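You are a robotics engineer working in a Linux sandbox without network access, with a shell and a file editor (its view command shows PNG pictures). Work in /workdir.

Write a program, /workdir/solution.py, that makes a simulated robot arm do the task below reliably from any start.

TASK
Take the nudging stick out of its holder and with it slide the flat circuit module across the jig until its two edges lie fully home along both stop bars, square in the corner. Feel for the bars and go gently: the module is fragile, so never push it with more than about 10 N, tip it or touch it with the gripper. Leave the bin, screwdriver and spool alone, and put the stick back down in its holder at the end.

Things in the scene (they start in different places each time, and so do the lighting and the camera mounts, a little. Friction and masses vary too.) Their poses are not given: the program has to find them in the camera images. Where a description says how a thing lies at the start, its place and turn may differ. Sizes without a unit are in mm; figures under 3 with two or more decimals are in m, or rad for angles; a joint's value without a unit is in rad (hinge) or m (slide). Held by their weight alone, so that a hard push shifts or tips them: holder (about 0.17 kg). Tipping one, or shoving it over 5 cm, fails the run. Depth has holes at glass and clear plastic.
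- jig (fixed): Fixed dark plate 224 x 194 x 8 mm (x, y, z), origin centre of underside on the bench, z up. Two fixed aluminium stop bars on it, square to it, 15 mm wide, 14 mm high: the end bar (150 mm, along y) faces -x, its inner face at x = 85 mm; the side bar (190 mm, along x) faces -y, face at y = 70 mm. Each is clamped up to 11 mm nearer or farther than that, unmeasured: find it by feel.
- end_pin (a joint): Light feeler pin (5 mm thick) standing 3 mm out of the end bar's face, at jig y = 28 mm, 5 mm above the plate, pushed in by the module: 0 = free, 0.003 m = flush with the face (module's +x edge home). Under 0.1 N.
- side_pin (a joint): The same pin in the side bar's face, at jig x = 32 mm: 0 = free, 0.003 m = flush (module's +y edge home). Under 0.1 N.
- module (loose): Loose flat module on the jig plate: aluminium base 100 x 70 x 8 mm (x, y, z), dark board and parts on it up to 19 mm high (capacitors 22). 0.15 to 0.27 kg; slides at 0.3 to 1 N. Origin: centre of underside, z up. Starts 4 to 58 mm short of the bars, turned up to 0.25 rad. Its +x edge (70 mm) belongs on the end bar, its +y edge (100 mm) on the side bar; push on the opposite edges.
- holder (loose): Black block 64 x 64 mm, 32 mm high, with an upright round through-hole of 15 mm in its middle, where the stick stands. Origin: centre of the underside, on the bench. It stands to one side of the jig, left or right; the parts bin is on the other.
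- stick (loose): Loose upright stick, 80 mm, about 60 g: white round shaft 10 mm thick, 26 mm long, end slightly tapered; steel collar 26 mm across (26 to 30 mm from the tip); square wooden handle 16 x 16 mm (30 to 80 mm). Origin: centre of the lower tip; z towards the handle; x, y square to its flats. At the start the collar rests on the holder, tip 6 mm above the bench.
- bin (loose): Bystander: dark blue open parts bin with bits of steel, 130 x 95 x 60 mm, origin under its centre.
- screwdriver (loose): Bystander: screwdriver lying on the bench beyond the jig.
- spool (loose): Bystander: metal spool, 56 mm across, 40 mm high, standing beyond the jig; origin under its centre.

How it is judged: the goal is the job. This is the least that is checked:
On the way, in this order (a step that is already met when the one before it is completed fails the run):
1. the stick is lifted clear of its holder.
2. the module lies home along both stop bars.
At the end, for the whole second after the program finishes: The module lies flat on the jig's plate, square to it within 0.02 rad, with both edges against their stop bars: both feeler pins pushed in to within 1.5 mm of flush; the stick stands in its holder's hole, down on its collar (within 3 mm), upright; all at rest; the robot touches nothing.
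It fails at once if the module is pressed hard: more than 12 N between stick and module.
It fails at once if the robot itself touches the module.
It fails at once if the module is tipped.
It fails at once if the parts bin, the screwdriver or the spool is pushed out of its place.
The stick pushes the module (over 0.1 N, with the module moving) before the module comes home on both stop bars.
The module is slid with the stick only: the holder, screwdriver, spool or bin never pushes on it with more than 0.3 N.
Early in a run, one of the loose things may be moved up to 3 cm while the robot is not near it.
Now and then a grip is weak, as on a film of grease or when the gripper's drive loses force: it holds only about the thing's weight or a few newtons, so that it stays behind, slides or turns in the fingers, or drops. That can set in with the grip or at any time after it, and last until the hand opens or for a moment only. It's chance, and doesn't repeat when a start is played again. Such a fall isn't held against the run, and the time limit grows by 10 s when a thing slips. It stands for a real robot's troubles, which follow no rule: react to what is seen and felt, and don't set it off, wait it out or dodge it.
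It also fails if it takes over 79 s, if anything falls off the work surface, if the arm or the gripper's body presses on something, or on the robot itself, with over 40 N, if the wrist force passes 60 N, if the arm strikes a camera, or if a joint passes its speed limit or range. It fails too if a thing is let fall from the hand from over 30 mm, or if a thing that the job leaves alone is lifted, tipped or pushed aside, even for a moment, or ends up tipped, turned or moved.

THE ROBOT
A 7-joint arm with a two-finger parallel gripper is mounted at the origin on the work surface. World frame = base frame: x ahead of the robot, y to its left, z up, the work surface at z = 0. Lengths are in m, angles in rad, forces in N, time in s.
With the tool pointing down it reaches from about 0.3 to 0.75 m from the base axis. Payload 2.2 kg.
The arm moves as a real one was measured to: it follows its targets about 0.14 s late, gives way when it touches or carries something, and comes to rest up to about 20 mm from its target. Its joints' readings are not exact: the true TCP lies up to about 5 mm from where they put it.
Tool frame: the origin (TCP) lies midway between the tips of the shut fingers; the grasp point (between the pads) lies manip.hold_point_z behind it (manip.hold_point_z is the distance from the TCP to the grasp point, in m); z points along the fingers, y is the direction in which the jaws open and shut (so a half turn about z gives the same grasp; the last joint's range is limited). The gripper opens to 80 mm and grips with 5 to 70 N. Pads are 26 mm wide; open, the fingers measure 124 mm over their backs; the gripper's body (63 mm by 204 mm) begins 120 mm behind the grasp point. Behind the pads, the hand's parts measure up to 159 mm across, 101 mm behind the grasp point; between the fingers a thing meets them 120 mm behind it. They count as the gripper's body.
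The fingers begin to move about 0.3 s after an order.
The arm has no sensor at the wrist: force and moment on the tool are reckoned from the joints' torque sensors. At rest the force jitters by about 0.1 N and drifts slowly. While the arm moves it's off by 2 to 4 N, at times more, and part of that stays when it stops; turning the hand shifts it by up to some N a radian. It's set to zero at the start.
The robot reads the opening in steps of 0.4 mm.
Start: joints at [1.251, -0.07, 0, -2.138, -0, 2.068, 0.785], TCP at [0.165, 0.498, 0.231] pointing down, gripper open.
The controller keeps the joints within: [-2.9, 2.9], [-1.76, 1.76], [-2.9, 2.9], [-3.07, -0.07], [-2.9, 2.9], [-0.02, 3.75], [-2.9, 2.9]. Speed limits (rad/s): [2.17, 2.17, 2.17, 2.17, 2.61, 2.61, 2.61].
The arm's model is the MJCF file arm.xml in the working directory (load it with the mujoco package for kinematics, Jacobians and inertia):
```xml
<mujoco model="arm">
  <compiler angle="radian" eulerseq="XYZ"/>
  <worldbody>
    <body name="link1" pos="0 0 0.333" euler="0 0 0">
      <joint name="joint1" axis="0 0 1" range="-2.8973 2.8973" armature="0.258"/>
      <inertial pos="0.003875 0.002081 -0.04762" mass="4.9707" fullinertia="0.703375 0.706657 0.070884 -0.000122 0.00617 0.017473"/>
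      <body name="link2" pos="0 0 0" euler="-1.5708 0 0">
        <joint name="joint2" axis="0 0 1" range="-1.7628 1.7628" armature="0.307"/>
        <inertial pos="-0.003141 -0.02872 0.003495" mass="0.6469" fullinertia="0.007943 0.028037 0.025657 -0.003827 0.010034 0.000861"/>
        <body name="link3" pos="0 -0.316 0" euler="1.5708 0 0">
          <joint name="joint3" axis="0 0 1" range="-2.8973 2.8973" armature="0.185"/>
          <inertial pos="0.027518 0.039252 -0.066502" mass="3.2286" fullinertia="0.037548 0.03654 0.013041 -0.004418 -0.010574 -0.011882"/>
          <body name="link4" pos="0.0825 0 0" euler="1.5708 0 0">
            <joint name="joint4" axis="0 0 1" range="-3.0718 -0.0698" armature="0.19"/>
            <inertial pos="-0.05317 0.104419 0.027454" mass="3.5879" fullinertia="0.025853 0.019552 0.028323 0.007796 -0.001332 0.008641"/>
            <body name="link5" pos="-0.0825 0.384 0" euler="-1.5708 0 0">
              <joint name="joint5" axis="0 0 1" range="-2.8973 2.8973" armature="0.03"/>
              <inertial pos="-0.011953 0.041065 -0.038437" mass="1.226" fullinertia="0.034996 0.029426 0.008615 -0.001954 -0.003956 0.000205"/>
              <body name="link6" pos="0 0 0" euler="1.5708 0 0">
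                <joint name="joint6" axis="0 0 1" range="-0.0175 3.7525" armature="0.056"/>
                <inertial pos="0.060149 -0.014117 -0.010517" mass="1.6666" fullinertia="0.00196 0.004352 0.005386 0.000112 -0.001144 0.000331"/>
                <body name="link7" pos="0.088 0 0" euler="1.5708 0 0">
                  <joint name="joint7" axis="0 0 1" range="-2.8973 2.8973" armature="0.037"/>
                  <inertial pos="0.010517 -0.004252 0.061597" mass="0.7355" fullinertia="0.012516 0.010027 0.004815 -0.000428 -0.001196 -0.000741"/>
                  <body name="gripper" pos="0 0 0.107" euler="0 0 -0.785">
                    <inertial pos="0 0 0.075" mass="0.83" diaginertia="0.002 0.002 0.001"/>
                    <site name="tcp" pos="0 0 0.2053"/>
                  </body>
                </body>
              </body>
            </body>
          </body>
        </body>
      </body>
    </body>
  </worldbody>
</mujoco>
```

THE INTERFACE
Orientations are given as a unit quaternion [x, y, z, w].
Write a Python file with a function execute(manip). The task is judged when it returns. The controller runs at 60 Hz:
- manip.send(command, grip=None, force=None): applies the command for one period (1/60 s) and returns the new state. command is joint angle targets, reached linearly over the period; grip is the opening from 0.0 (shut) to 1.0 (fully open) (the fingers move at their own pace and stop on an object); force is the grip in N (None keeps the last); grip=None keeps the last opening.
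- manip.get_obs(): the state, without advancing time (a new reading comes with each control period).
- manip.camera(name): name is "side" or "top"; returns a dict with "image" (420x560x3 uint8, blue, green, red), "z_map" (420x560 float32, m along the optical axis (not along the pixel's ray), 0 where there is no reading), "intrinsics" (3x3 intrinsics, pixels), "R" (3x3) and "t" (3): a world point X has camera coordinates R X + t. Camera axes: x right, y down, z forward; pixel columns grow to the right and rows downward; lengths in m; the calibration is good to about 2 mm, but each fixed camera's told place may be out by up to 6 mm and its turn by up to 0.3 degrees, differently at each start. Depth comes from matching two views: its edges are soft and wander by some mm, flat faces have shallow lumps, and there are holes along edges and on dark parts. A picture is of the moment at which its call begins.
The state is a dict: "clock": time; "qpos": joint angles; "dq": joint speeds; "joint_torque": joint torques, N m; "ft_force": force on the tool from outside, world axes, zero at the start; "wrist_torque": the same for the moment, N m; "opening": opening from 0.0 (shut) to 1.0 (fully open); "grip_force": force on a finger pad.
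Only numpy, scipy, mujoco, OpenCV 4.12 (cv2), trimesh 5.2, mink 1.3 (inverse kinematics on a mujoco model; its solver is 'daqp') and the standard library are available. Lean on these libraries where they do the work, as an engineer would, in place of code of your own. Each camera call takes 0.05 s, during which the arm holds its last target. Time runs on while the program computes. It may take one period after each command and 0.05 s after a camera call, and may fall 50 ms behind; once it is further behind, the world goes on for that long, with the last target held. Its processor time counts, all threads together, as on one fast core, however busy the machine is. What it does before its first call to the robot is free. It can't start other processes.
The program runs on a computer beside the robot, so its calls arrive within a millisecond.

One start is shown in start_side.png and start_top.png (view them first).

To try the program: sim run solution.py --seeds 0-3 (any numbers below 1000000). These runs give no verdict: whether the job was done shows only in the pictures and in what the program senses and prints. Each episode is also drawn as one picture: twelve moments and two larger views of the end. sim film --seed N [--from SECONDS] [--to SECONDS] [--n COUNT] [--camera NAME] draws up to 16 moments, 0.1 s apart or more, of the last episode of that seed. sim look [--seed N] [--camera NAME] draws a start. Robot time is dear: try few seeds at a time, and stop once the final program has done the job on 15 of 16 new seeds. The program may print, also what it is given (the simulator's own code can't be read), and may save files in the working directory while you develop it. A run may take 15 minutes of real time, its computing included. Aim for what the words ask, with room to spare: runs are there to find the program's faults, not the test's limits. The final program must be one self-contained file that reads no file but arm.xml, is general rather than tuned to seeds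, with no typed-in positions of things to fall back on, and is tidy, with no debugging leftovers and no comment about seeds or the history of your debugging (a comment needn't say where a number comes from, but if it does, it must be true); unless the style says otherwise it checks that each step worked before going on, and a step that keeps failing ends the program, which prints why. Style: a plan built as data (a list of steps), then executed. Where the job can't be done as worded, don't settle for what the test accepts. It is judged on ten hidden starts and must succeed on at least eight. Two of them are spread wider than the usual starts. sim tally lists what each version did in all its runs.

View /workdir/start_side.png

View /workdir/start_top.png

```bash
cd /workdir; ls -la; sim --help; sim run --help; sim look --help; sim film --help; nproc; python -V; pip list 2>/dev/null
```

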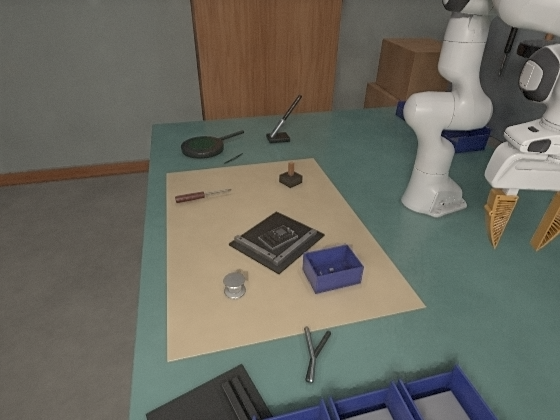

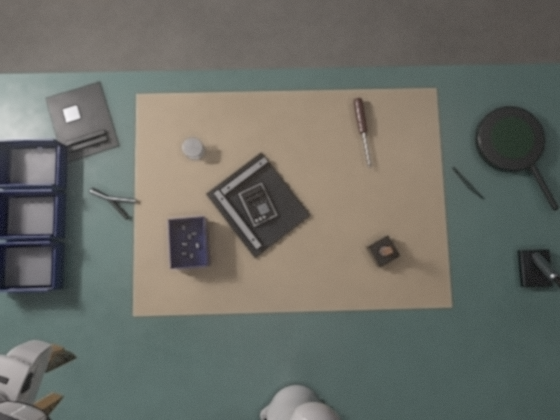

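```text
total 588
drwxr-xr-x  3 agent agent   4096 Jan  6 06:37 .
drwxr-xr-x 23 root  root    4096 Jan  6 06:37 ..
-rw-r--r--  1 agent agent   2533 Jan  1  1970 arm.xml
drwxr-xr-x  2 agent agent   4096 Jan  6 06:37 pics
-rw-r--r--  1 agent agent 311184 Jan  1  1970 start_side.png
-rw-r--r--  1 agent agent 271812 Jan  1  1970 start_top.png
usage: sim [-h] {run,look,film,tally} ...

positional arguments:
  {run,look,film,tally}

options:
  -h, --help            show this help message and exit
usage: sim run [-h] [--seeds SEEDS] [--film] program

positional arguments:
  program

options:
  -h, --help     show this help message and exit
  --seeds SEEDS
  --film
usage: sim look [-h] [--seed SEED] [--camera CAMERA]

options:
  -h, --help       show this help message and exit
  --seed SEED
  --camera CAMERA
usage: sim film [-h] [--seed SEED] [--from START] [--to STOP] [--n N]
                [--camera CAMERA]

options:
  -h, --help       show this help message and exit
  --seed SEED
  --from START
  --to STOP
  --n N
  --camera CAMERA
4
Python 3.13.15
```

```bash
cd /workdir; mkdir -p data; cat > cap.py <<'E'
import numpy as np, pickle, time, glob
def execute(manip):
    o=manip.get_obs()
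    d={'obs':o,'top':[manip.camera('top') for _ in range(4)],'side':[manip.camera('side') for _ in range(4)]}
    n=len(glob.glob('/workdir/data/cap*.pkl'))
    pickle.dump(d,open('/workdir/data/cap_%d.pkl'%int(time.time()*1000),'wb'))
    print(manip.hold_point_z, [a for a in dir(manip) if a[0]!='_'],o)
    for c in ('top','side'):
        k=d[c][0]; print(c,k['intrinsics'],-k['R'].T@k['t'],k['R'])
E
sim run cap.py --seeds 0-3; ls -la data pics; sim tally
```

```text
seed 0: ran (1.7 s)
  peaks (forces smoothed over 0.04 s; joint_speed as a share of its limit): {'wrist_N': 0.03, 'joint_speed': 0.0}
  printed:
    0.0189 ['Unreachable', 'camera', 'get_obs', 'hold_point_z', 'send'] {'clock': 0.0, 'qpos': array([ 1.25099591e+00, -7.03324374e-02,  2.06525892e-06, -2.13923770e+00,
            8.63938308e-09,  2.06778049e+00,  7.85007485e-01]), 'dq': array([-1.27811176e-03,  1.42725705e-04, -1.15227646e-03,  8.99975235e-05,
            6.73254916e-04,  1.73093092e-03,  9.72661163e-05]), 'joint_torque': array([-5.82425025e-02, -2.76635559e+01, -4.35319763e-02,  2.28449266e+01,
            5.44859696e-01,  2.46642191e+00, -1.42504310e-02]), 'ft_force': array([0., 0., 0.]), 'wrist_torque': array([-0.0033253 , -0.00215093, -0.00500178]), 'grip_force': 0.0, 'opening': 1.0017391304347827}
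    top [[437.87754009   0.         284.83822183]
     [  0.         437.87754009 206.66359214]
     [  0.           0.           1.        ]] [0.39077652 0.01048366 1.17152352] [[-0.00732161 -0.99997148  0.00185461]
     [-0.98951176  0.00697743 -0.14428371]
     [ 0.14426665 -0.00289155 -0.98953462]]
    side [[364.17310163   0.         278.49041614]
     [  0.         364.17310163 210.73129178]
     [  0.           0.           1.        ]] [0.77737819 0.94051255 0.66439086] [[-0.97568128  0.21847567  0.017732  ]
     [ 0.10482176  0.53610226 -0.8376197 ]
     [-0.19250569 -0.81539116 -0.54596594]]
seed 1: ran (1.7 s)
  peaks (forces smoothed over 0.04 s; joint_speed as a share of its limit): {'wrist_N': 0.03, 'joint_speed': 0.0}
  printed:
    0.0189 ['Unreachable', 'camera', 'get_obs', 'hold_point_z', 'send'] {'clock': 0.0, 'qpos': array([ 1.25100055e+00, -7.03281877e-02, -4.40160954e-06, -2.13924232e+00,
            1.31856729e-06,  2.06779276e+00,  7.84998319e-01]), 'dq': array([-0.0010871 ,  0.00062783,  0.00133984,  0.00122001,  0.00083722,
            0.00073943,  0.00047149]), 'joint_torque': array([-4.99267240e-02, -2.76016786e+01, -1.37853075e-02,  2.29185846e+01,
            5.99979200e-01,  2.49018713e+00, -1.52192630e-02]), 'ft_force': array([0., 0., 0.]), 'wrist_torque': array([ 0.00493581, -0.0112929 ,  0.00334112]), 'grip_force': 0.0, 'opening': 1.0017391304347827}
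    top [[437.87754009   0.         284.83822183]
     [  0.         437.87754009 206.66359214]
     [  0.           0.           1.        ]] [0.37327049 0.02105621 1.19258292] [[-1.99608760e-02 -9.99793389e-01 -3.83972432e-03]
     [-9.88015276e-01  2.03133777e-02 -1.53013663e-01]
     [ 1.53060046e-01  7.39419525e-04 -9.88216614e-01]]
    side [[364.17310163   0.         278.49041614]
     [  0.         364.17310163 210.73129178]
     [  0.           0.           1.        ]] [0.77694488 0.95484146 0.67880921] [[-0.96920486  0.24553654 -0.018808  ]
     [ 0.15100257  0.53224283 -0.83301608]
     [-0.19452547 -0.81020329 -0.55292899]]
seed 2: ran (1.7 s)
  peaks (forces smoothed over 0.04 s; joint_speed as a share of its limit): {'wrist_N': 0.03, 'joint_speed': 0.0}
  printed:
    0.0189 ['Unreachable', 'camera', 'get_obs', 'hold_point_z', 'send'] {'clock': 0.0, 'qpos': array([ 1.25100679e+00, -7.03280290e-02, -1.41920500e-06, -2.13923813e+00,
           -3.72650222e-06,  2.06779648e+00,  7.85001409e-01]), 'dq': array([ 8.42377888e-04,  1.14899493e-03,  7.12314153e-04, -8.62282056e-04,
            6.75971177e-04,  7.29351116e-05,  6.77176013e-05]), 'joint_torque': array([ -0.05935879, -27.65847491,  -0.10626581,  22.8442517 ,
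             0.56181164,   2.47062144,  -0.0811805 ]), 'ft_force': array([0., 0., 0.]), 'wrist_torque': array([ 0.00124307,  0.00648515, -0.00353206]), 'grip_force': 0.0, 'opening': 1.0017391304347827}
    top [[437.87754009   0.         284.83822183]
     [  0.         437.87754009 206.66359214]
     [  0.           0.           1.        ]] [0.38469989 0.03801152 1.19789232] [[ 0.01446857 -0.99952976  0.02703542]
     [-0.98880056 -0.01831947 -0.14811433]
     [ 0.14853996 -0.02458963 -0.98860064]]
    side [[364.17310163   0.         278.49041614]
     [  0.         364.17310163 210.73129178]
     [  0.           0.           1.        ]] [0.77321833 0.9587727  0.70056586] [[-0.97894189  0.20410961  0.00347059]
     [ 0.11194979  0.55099029 -0.82696853]
     [-0.17070449 -0.8091656  -0.5622375 ]]
seed 3: ran (1.7 s)
  peaks (forces smoothed over 0.04 s; joint_speed as a share of its limit): {'wrist_N': 0.03, 'joint_speed': 0.0}
  printed:
    0.0189 ['Unreachable', 'camera', 'get_obs', 'hold_point_z', 'send'] {'clock': 0.0, 'qpos': array([ 1.25100229e+00, -7.03288633e-02, -6.05072753e-06, -2.13923866e+00,
            7.55963166e-06,  2.06779031e+00,  7.85002872e-01]), 'dq': array([ 1.60546101e-04,  1.40679412e-03, -3.28258338e-04, -5.58151593e-04,
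            4.31306403e-05, -1.04684561e-03, -1.02624275e-04]), 'joint_torque': array([ 3.46278475e-03, -2.76320512e+01, -7.39603580e-02,  2.27877421e+01,
            5.60202943e-01,  2.50653657e+00, -2.30520811e-03]), 'ft_force': array([0., 0., 0.]), 'wrist_torque': array([-0.00328499, -0.00456673, -0.00698333]), 'grip_force': 0.0, 'opening': 1.0017391304347827}
    top [[437.87754009   0.         284.83822183]
     [  0.         437.87754009 206.66359214]
     [  0.           0.           1.        ]] [0.39772961 0.02121327 1.19880266] [[ 0.0232731  -0.99970157 -0.00742585]
     [-0.99269467 -0.0222291  -0.11858819]
     [ 0.11838773  0.01013152 -0.99291576]]
    side [[364.17310163   0.         278.49041614]
     [  0.         364.17310163 210.73129178]
     [  0.           0.           1.        ]] [0.75692462 0.9643669  0.66508641] [[-0.97641183  0.2158251   0.00628225]
     [ 0.10794033  0.51311722 -0.85150432]
     [-0.18699953 -0.83074078 -0.52430996]]
4 run
data:
total 51480
drwxr-xr-x 2 agent agent     4096 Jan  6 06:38 .
drwxr-xr-x 4 agent agent     4096 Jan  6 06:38 ..
-rw-r--r-- 1 agent agent 13174887 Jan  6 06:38 cap_1799217500516.pkl
-rw-r--r-- 1 agent agent 13174887 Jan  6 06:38 cap_1799217500808.pkl
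-rw-r--r-- 1 agent agent 13174887 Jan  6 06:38 cap_1799217500811.pkl
-rw-r--r-- 1 agent agent 13174887 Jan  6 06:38 cap_1799217500832.pkl

pics:
total 8
drwxr-xr-x 2 agent agent 4096 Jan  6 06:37 .
drwxr-xr-x 4 agent agent 4096 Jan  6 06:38 ..
version 1, cap.py: 4 runs, on seeds 0-3; peak wrist force 0 N, highest fall 0 mm, largest shift of a thing to be left alone 0 mm
The program as it stands hasn't run.
```

```bash
cd /workdir; cat > viz.py <<'E'
import numpy as np, pickle, glob, cv2
def cloud(c,z=None):
    z=c['z_map'] if z is None else z
    K=c['intrinsics'];v,u=np.mgrid[:z.shape[0],:z.shape[1]]
    P=np.stack([(u-K[0,2])/K[0,0]*z,(v-K[1,2])/K[1,1]*z,z],-1)
    return (P-c['t'])@c['R']
if __name__=='__main__':
  for cam,(a,b,c_,d_) in (('top',(110,330,130,460)),('side',(130,350,140,470))):
    rows=[]
    for f in sorted(glob.glob('data/cap*.pkl')):
        d=pickle.load(open(f,'rb'));c=d[cam][0]
        im=np.mean([k['image'] for k in d[cam]],0).astype(np.uint8)
        P=cloud(c);h=cv2.applyColorMap(np.clip((P[...,2]+.01)/.07*255,0,255).astype(np.uint8),cv2.COLORMAP_TURBO);h[c['z_map']==0]=0
        rows.append(cv2.resize(np.hstack([im[a:b,c_:d_],h[a:b,c_:d_]]),None,fx=2,fy=2,interpolation=cv2.INTER_CUBIC))
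        zs=np.array([k['z_map'] for k in d[cam]]);ok=(zs>0).all(0)
        print(cam,np.median(zs.std(0)[ok]),np.array([k['image'] for k in d[cam]]).std(0).mean())
    cv2.imwrite(f'data/{cam}.png',np.vstack(rows))
E
python viz.py
```

View /workdir/data/top.png

View /workdir/data/side.png

```text
top 0.0019961065 1.2828301021499837
top 0.0019671884 1.2509456268614483
top 0.0020340732 1.347023408470393
top 0.0020314108 1.3266326042866001
side 0.00240784 1.5943212330156447
side 0.0025059409 1.5917311162293772
side 0.0025630658 1.571923332820655
side 0.002283673 1.6899292404500654
```

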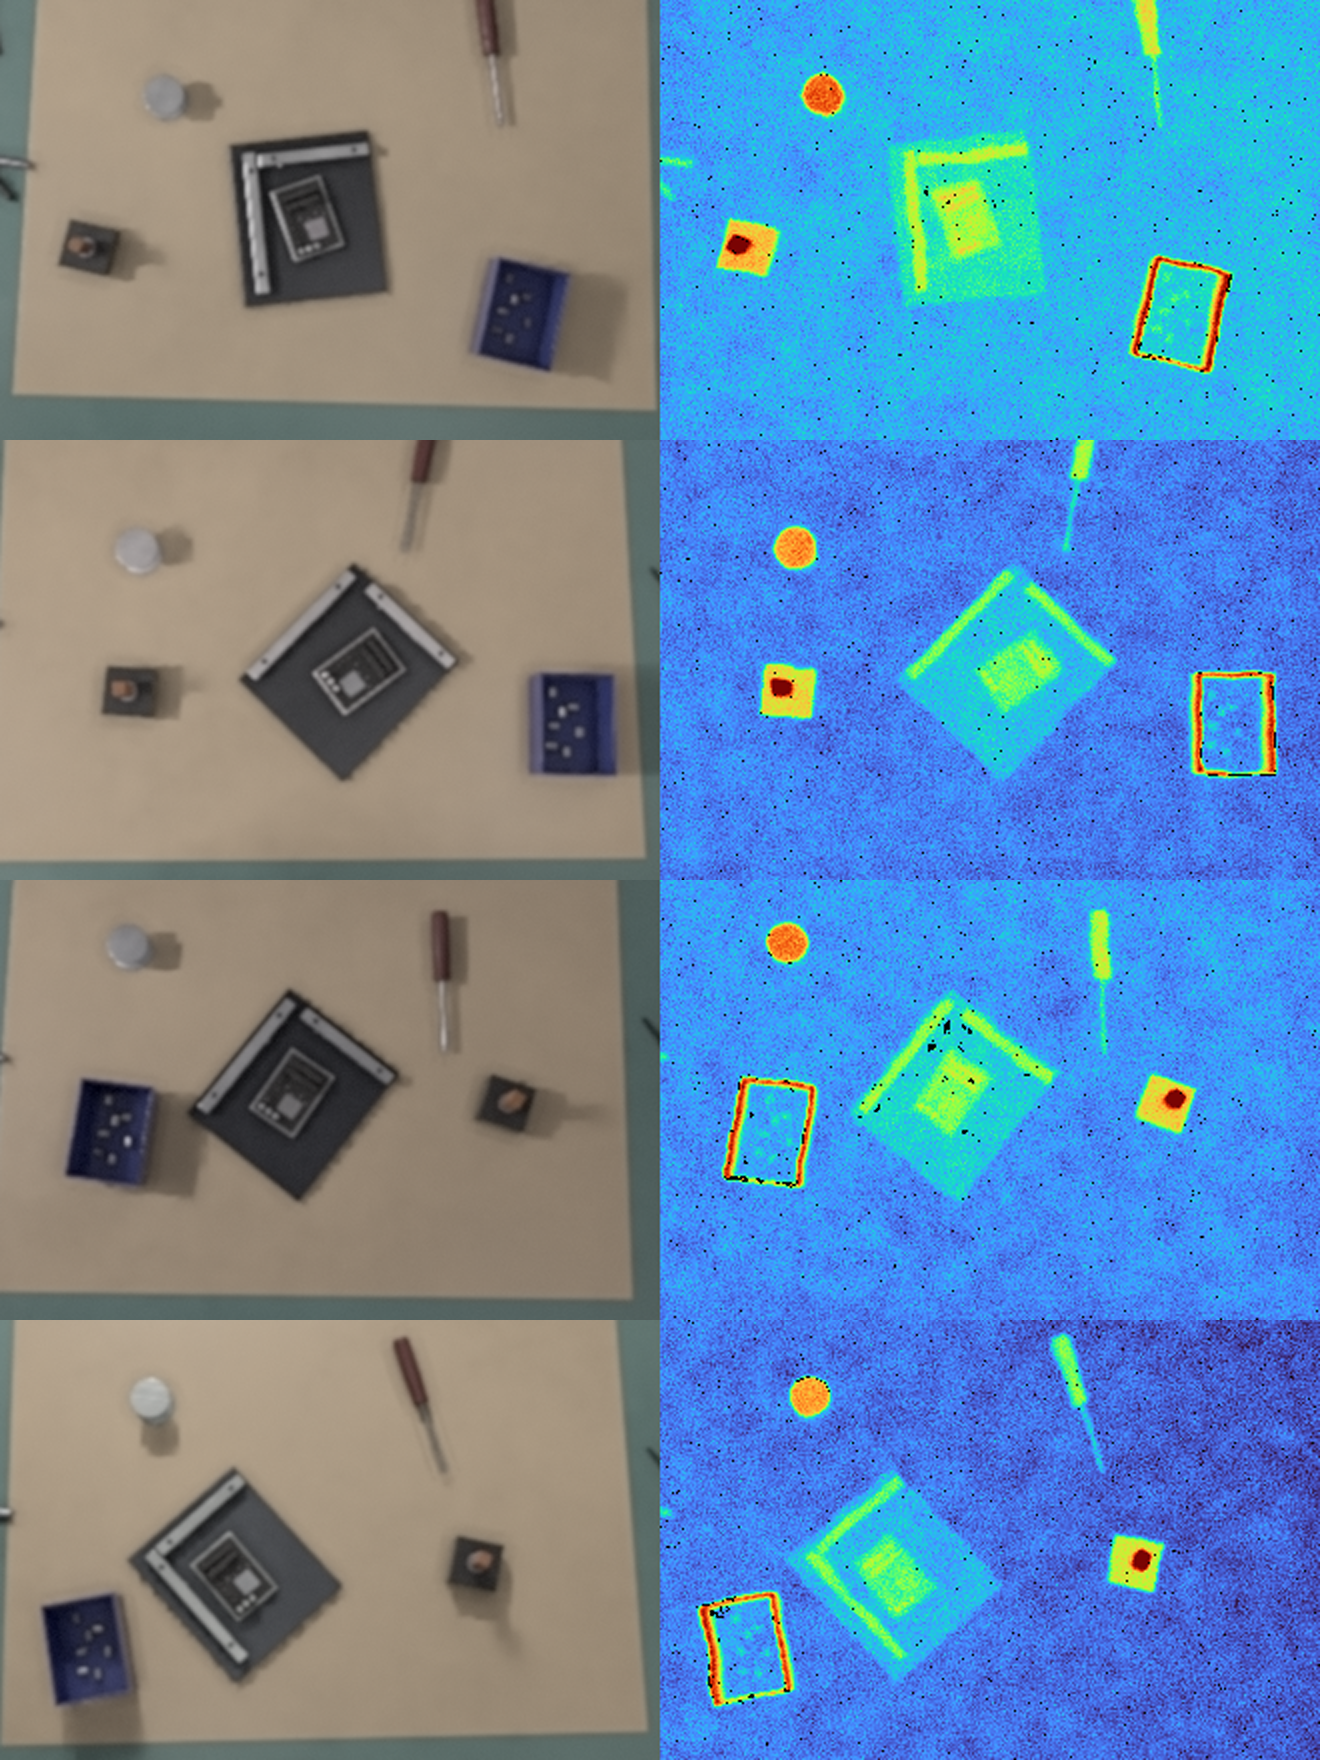

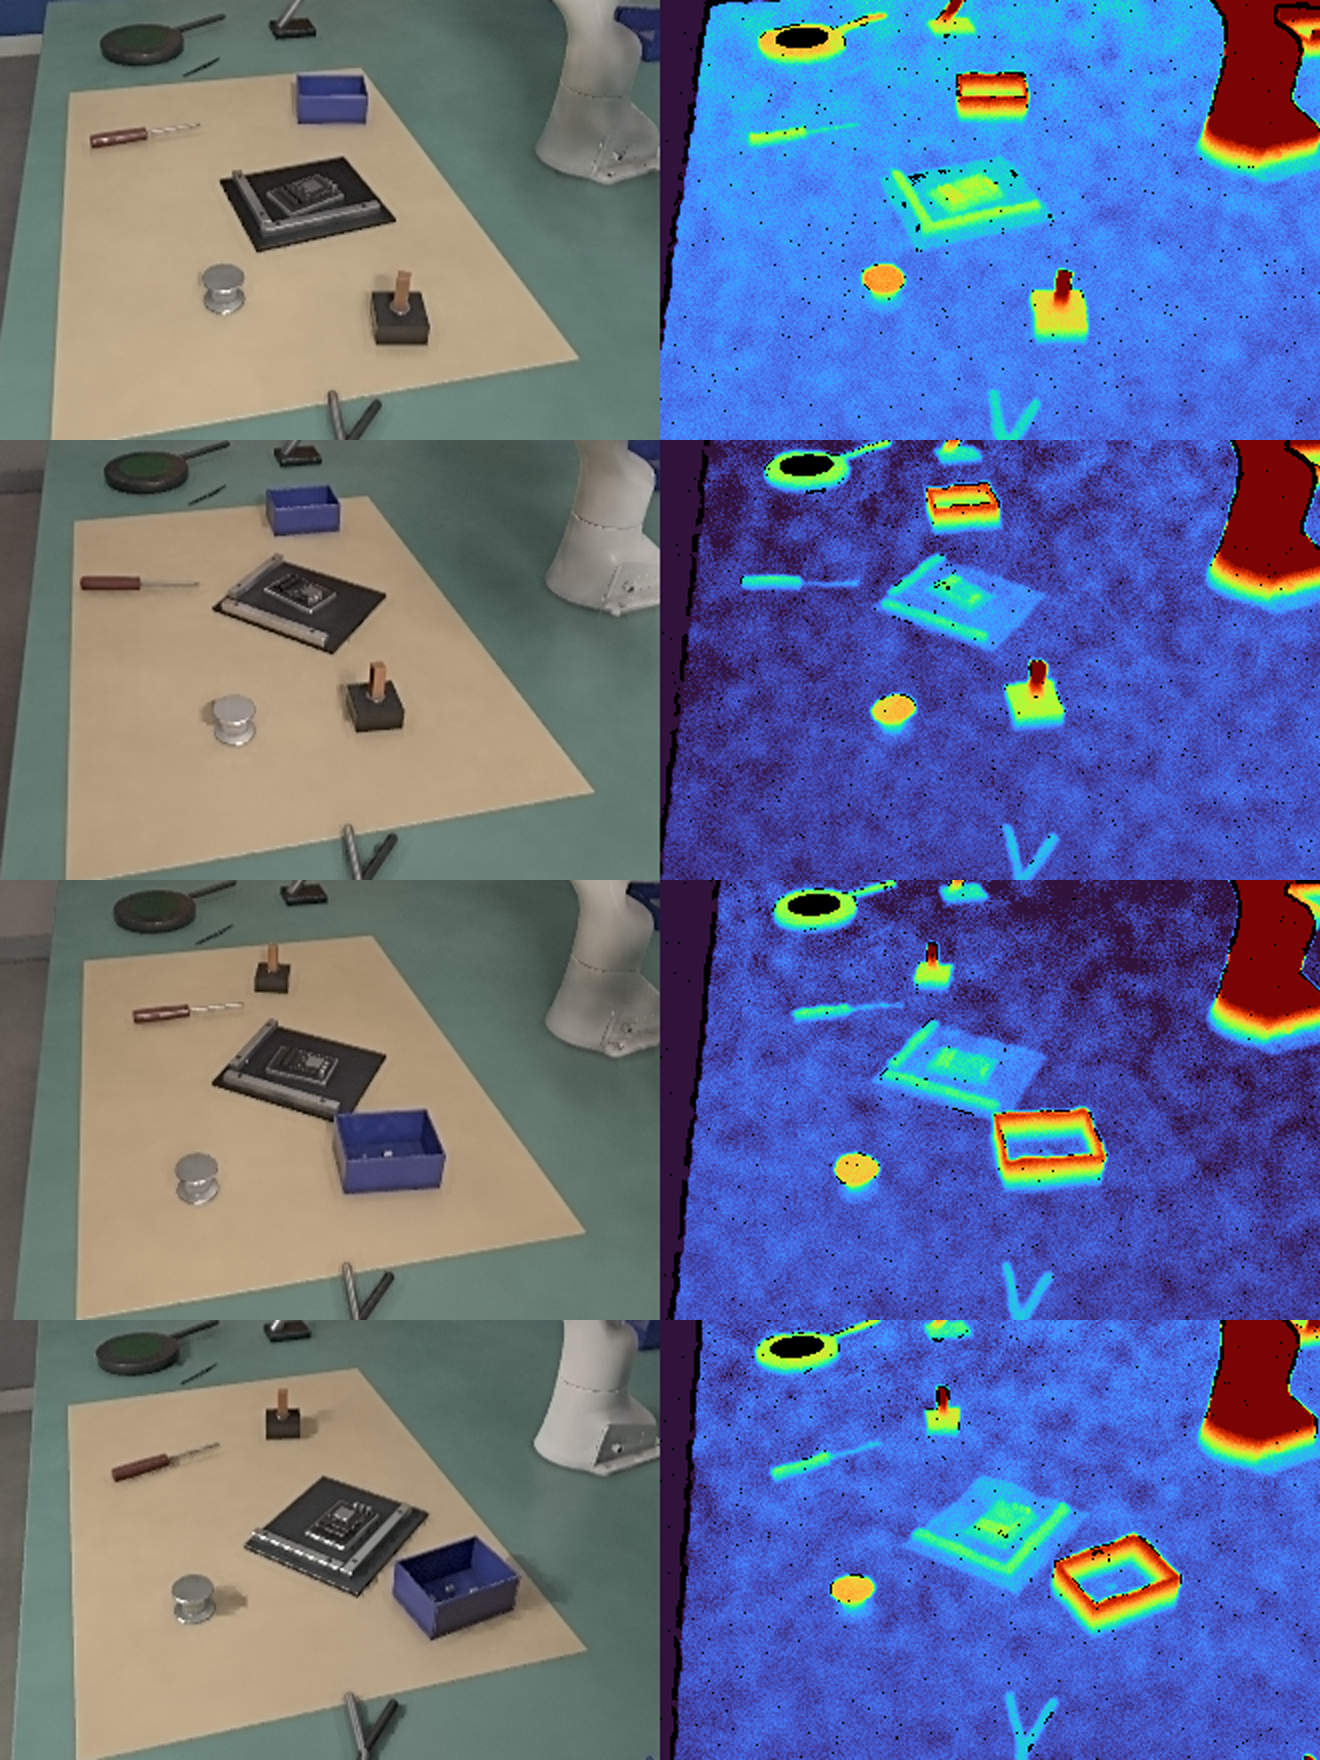

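```bash
cd /workdir; cat > ex1.py <<'E'
import numpy as np, pickle, time, mujoco
from scipy.spatial.transform import Rotation as Rot
m=mujoco.MjModel.from_xml_path('arm.xml');d=mujoco.MjData(m)
def fk(q):
    d.qpos[:]=q;mujoco.mj_kinematics(m,d);mujoco.mj_comPos(m,d)
    J=np.zeros((6,7));mujoco.mj_jacSite(m,d,J[:3],J[3:],0)
    return d.site_xpos[0].copy(),d.site_xmat[0].reshape(3,3).copy(),J
def ik(q,p,R):
    q=q.copy()
    for _ in range(4):
        a,B,J=fk(q);e=np.r_[p-a,Rot.from_matrix(R@B.T).as_rotvec()]
        Jp=np.linalg.pinv(J);q+=Jp@e+(np.eye(7)-Jp@J)@np.array([0,0,-q[2]*.2,0,0,0,0])
    return q
def down(y): return Rot.from_euler('z',y).as_matrix()@np.diag([1,-1,-1.])
def execute(manip):
    o=manip.get_obs();S={'q':o['qpos'].copy()};p,R,_=fk(S['q']);S['p']=p;S['y']=np.arctan2(R[1,0],R[0,0]);print(S)
    log=[];pics=[]
    def go(p,y,T,grip=None,lin=False,hold=0.):
        p=np.array(p);n=int(T*60)
        for i in range(1,n+1+int(hold*60)):
            s=min(i/n,1);s=s if lin else s**3*(10-15*s+6*s*s)
            S['q']=ik(S['q'],S['p']+s*(p-S['p']),down(S['y']+s*(y-S['y'])))
            o=manip.send(S['q'],grip=grip);log.append(dict(o,cmd=S['q'].copy()))
        S['p']=p;S['y']=y
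    def pic(): pics.append(dict(obs=manip.get_obs(),top=[manip.camera('top') for _ in range(2)],side=[manip.camera('side') for _ in range(2)]))
    go([.42,.28,.13],0,2,hold=1);pic()
    go([.42,.28,.13],1.2,1.2,hold=.5,grip=0.2);pic()
    go([.5,0,.1],0,2,hold=1);pic()
    go([.56,0,.1],0,3,lin=True,hold=.7)
    go([.56,.06,.1],0,3,lin=True,hold=.7)
    go([.5,0,.1],0,2,lin=True,hold=.7)
    go([.5,0,.07],0,2,lin=True,hold=.7)
    go([.5,0,.13],0,1,hold=.5)
    go([.42,-.28,.13],0,2,hold=1,grip=1);pic()
    pickle.dump((log,pics),open('/workdir/data/ex1.pkl','wb'))
E
sim run ex1.py --seeds 0
python -c "import matplotlib; print(matplotlib.__version__)"; ls pics
```

```text
seed 0: ran (27.1 s)
  peaks (forces smoothed over 0.04 s; joint_speed as a share of its limit): {'wrist_N': 0.89, 'joint_speed': 0.68}
  printed:
    {'q': array([ 1.25099591e+00, -7.03324374e-02,  2.06525892e-06, -2.13923770e+00,
            8.63938308e-09,  2.06778049e+00,  7.85007485e-01]), 'p': array([0.16488362, 0.49790174, 0.23063104]), 'y': np.float64(1.2509910051430468)}
seed 0 drawn, picture: /workdir/pics/film_5_0.png
1 run
film_5_0.png
Traceback (most recent call last):
  File "<string>", line 1, in <module>
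    import matplotlib; print(matplotlib.__version__)
    ^^^^^^^^^^^^^^^^^
ModuleNotFoundError: No module named 'matplotlib'
```

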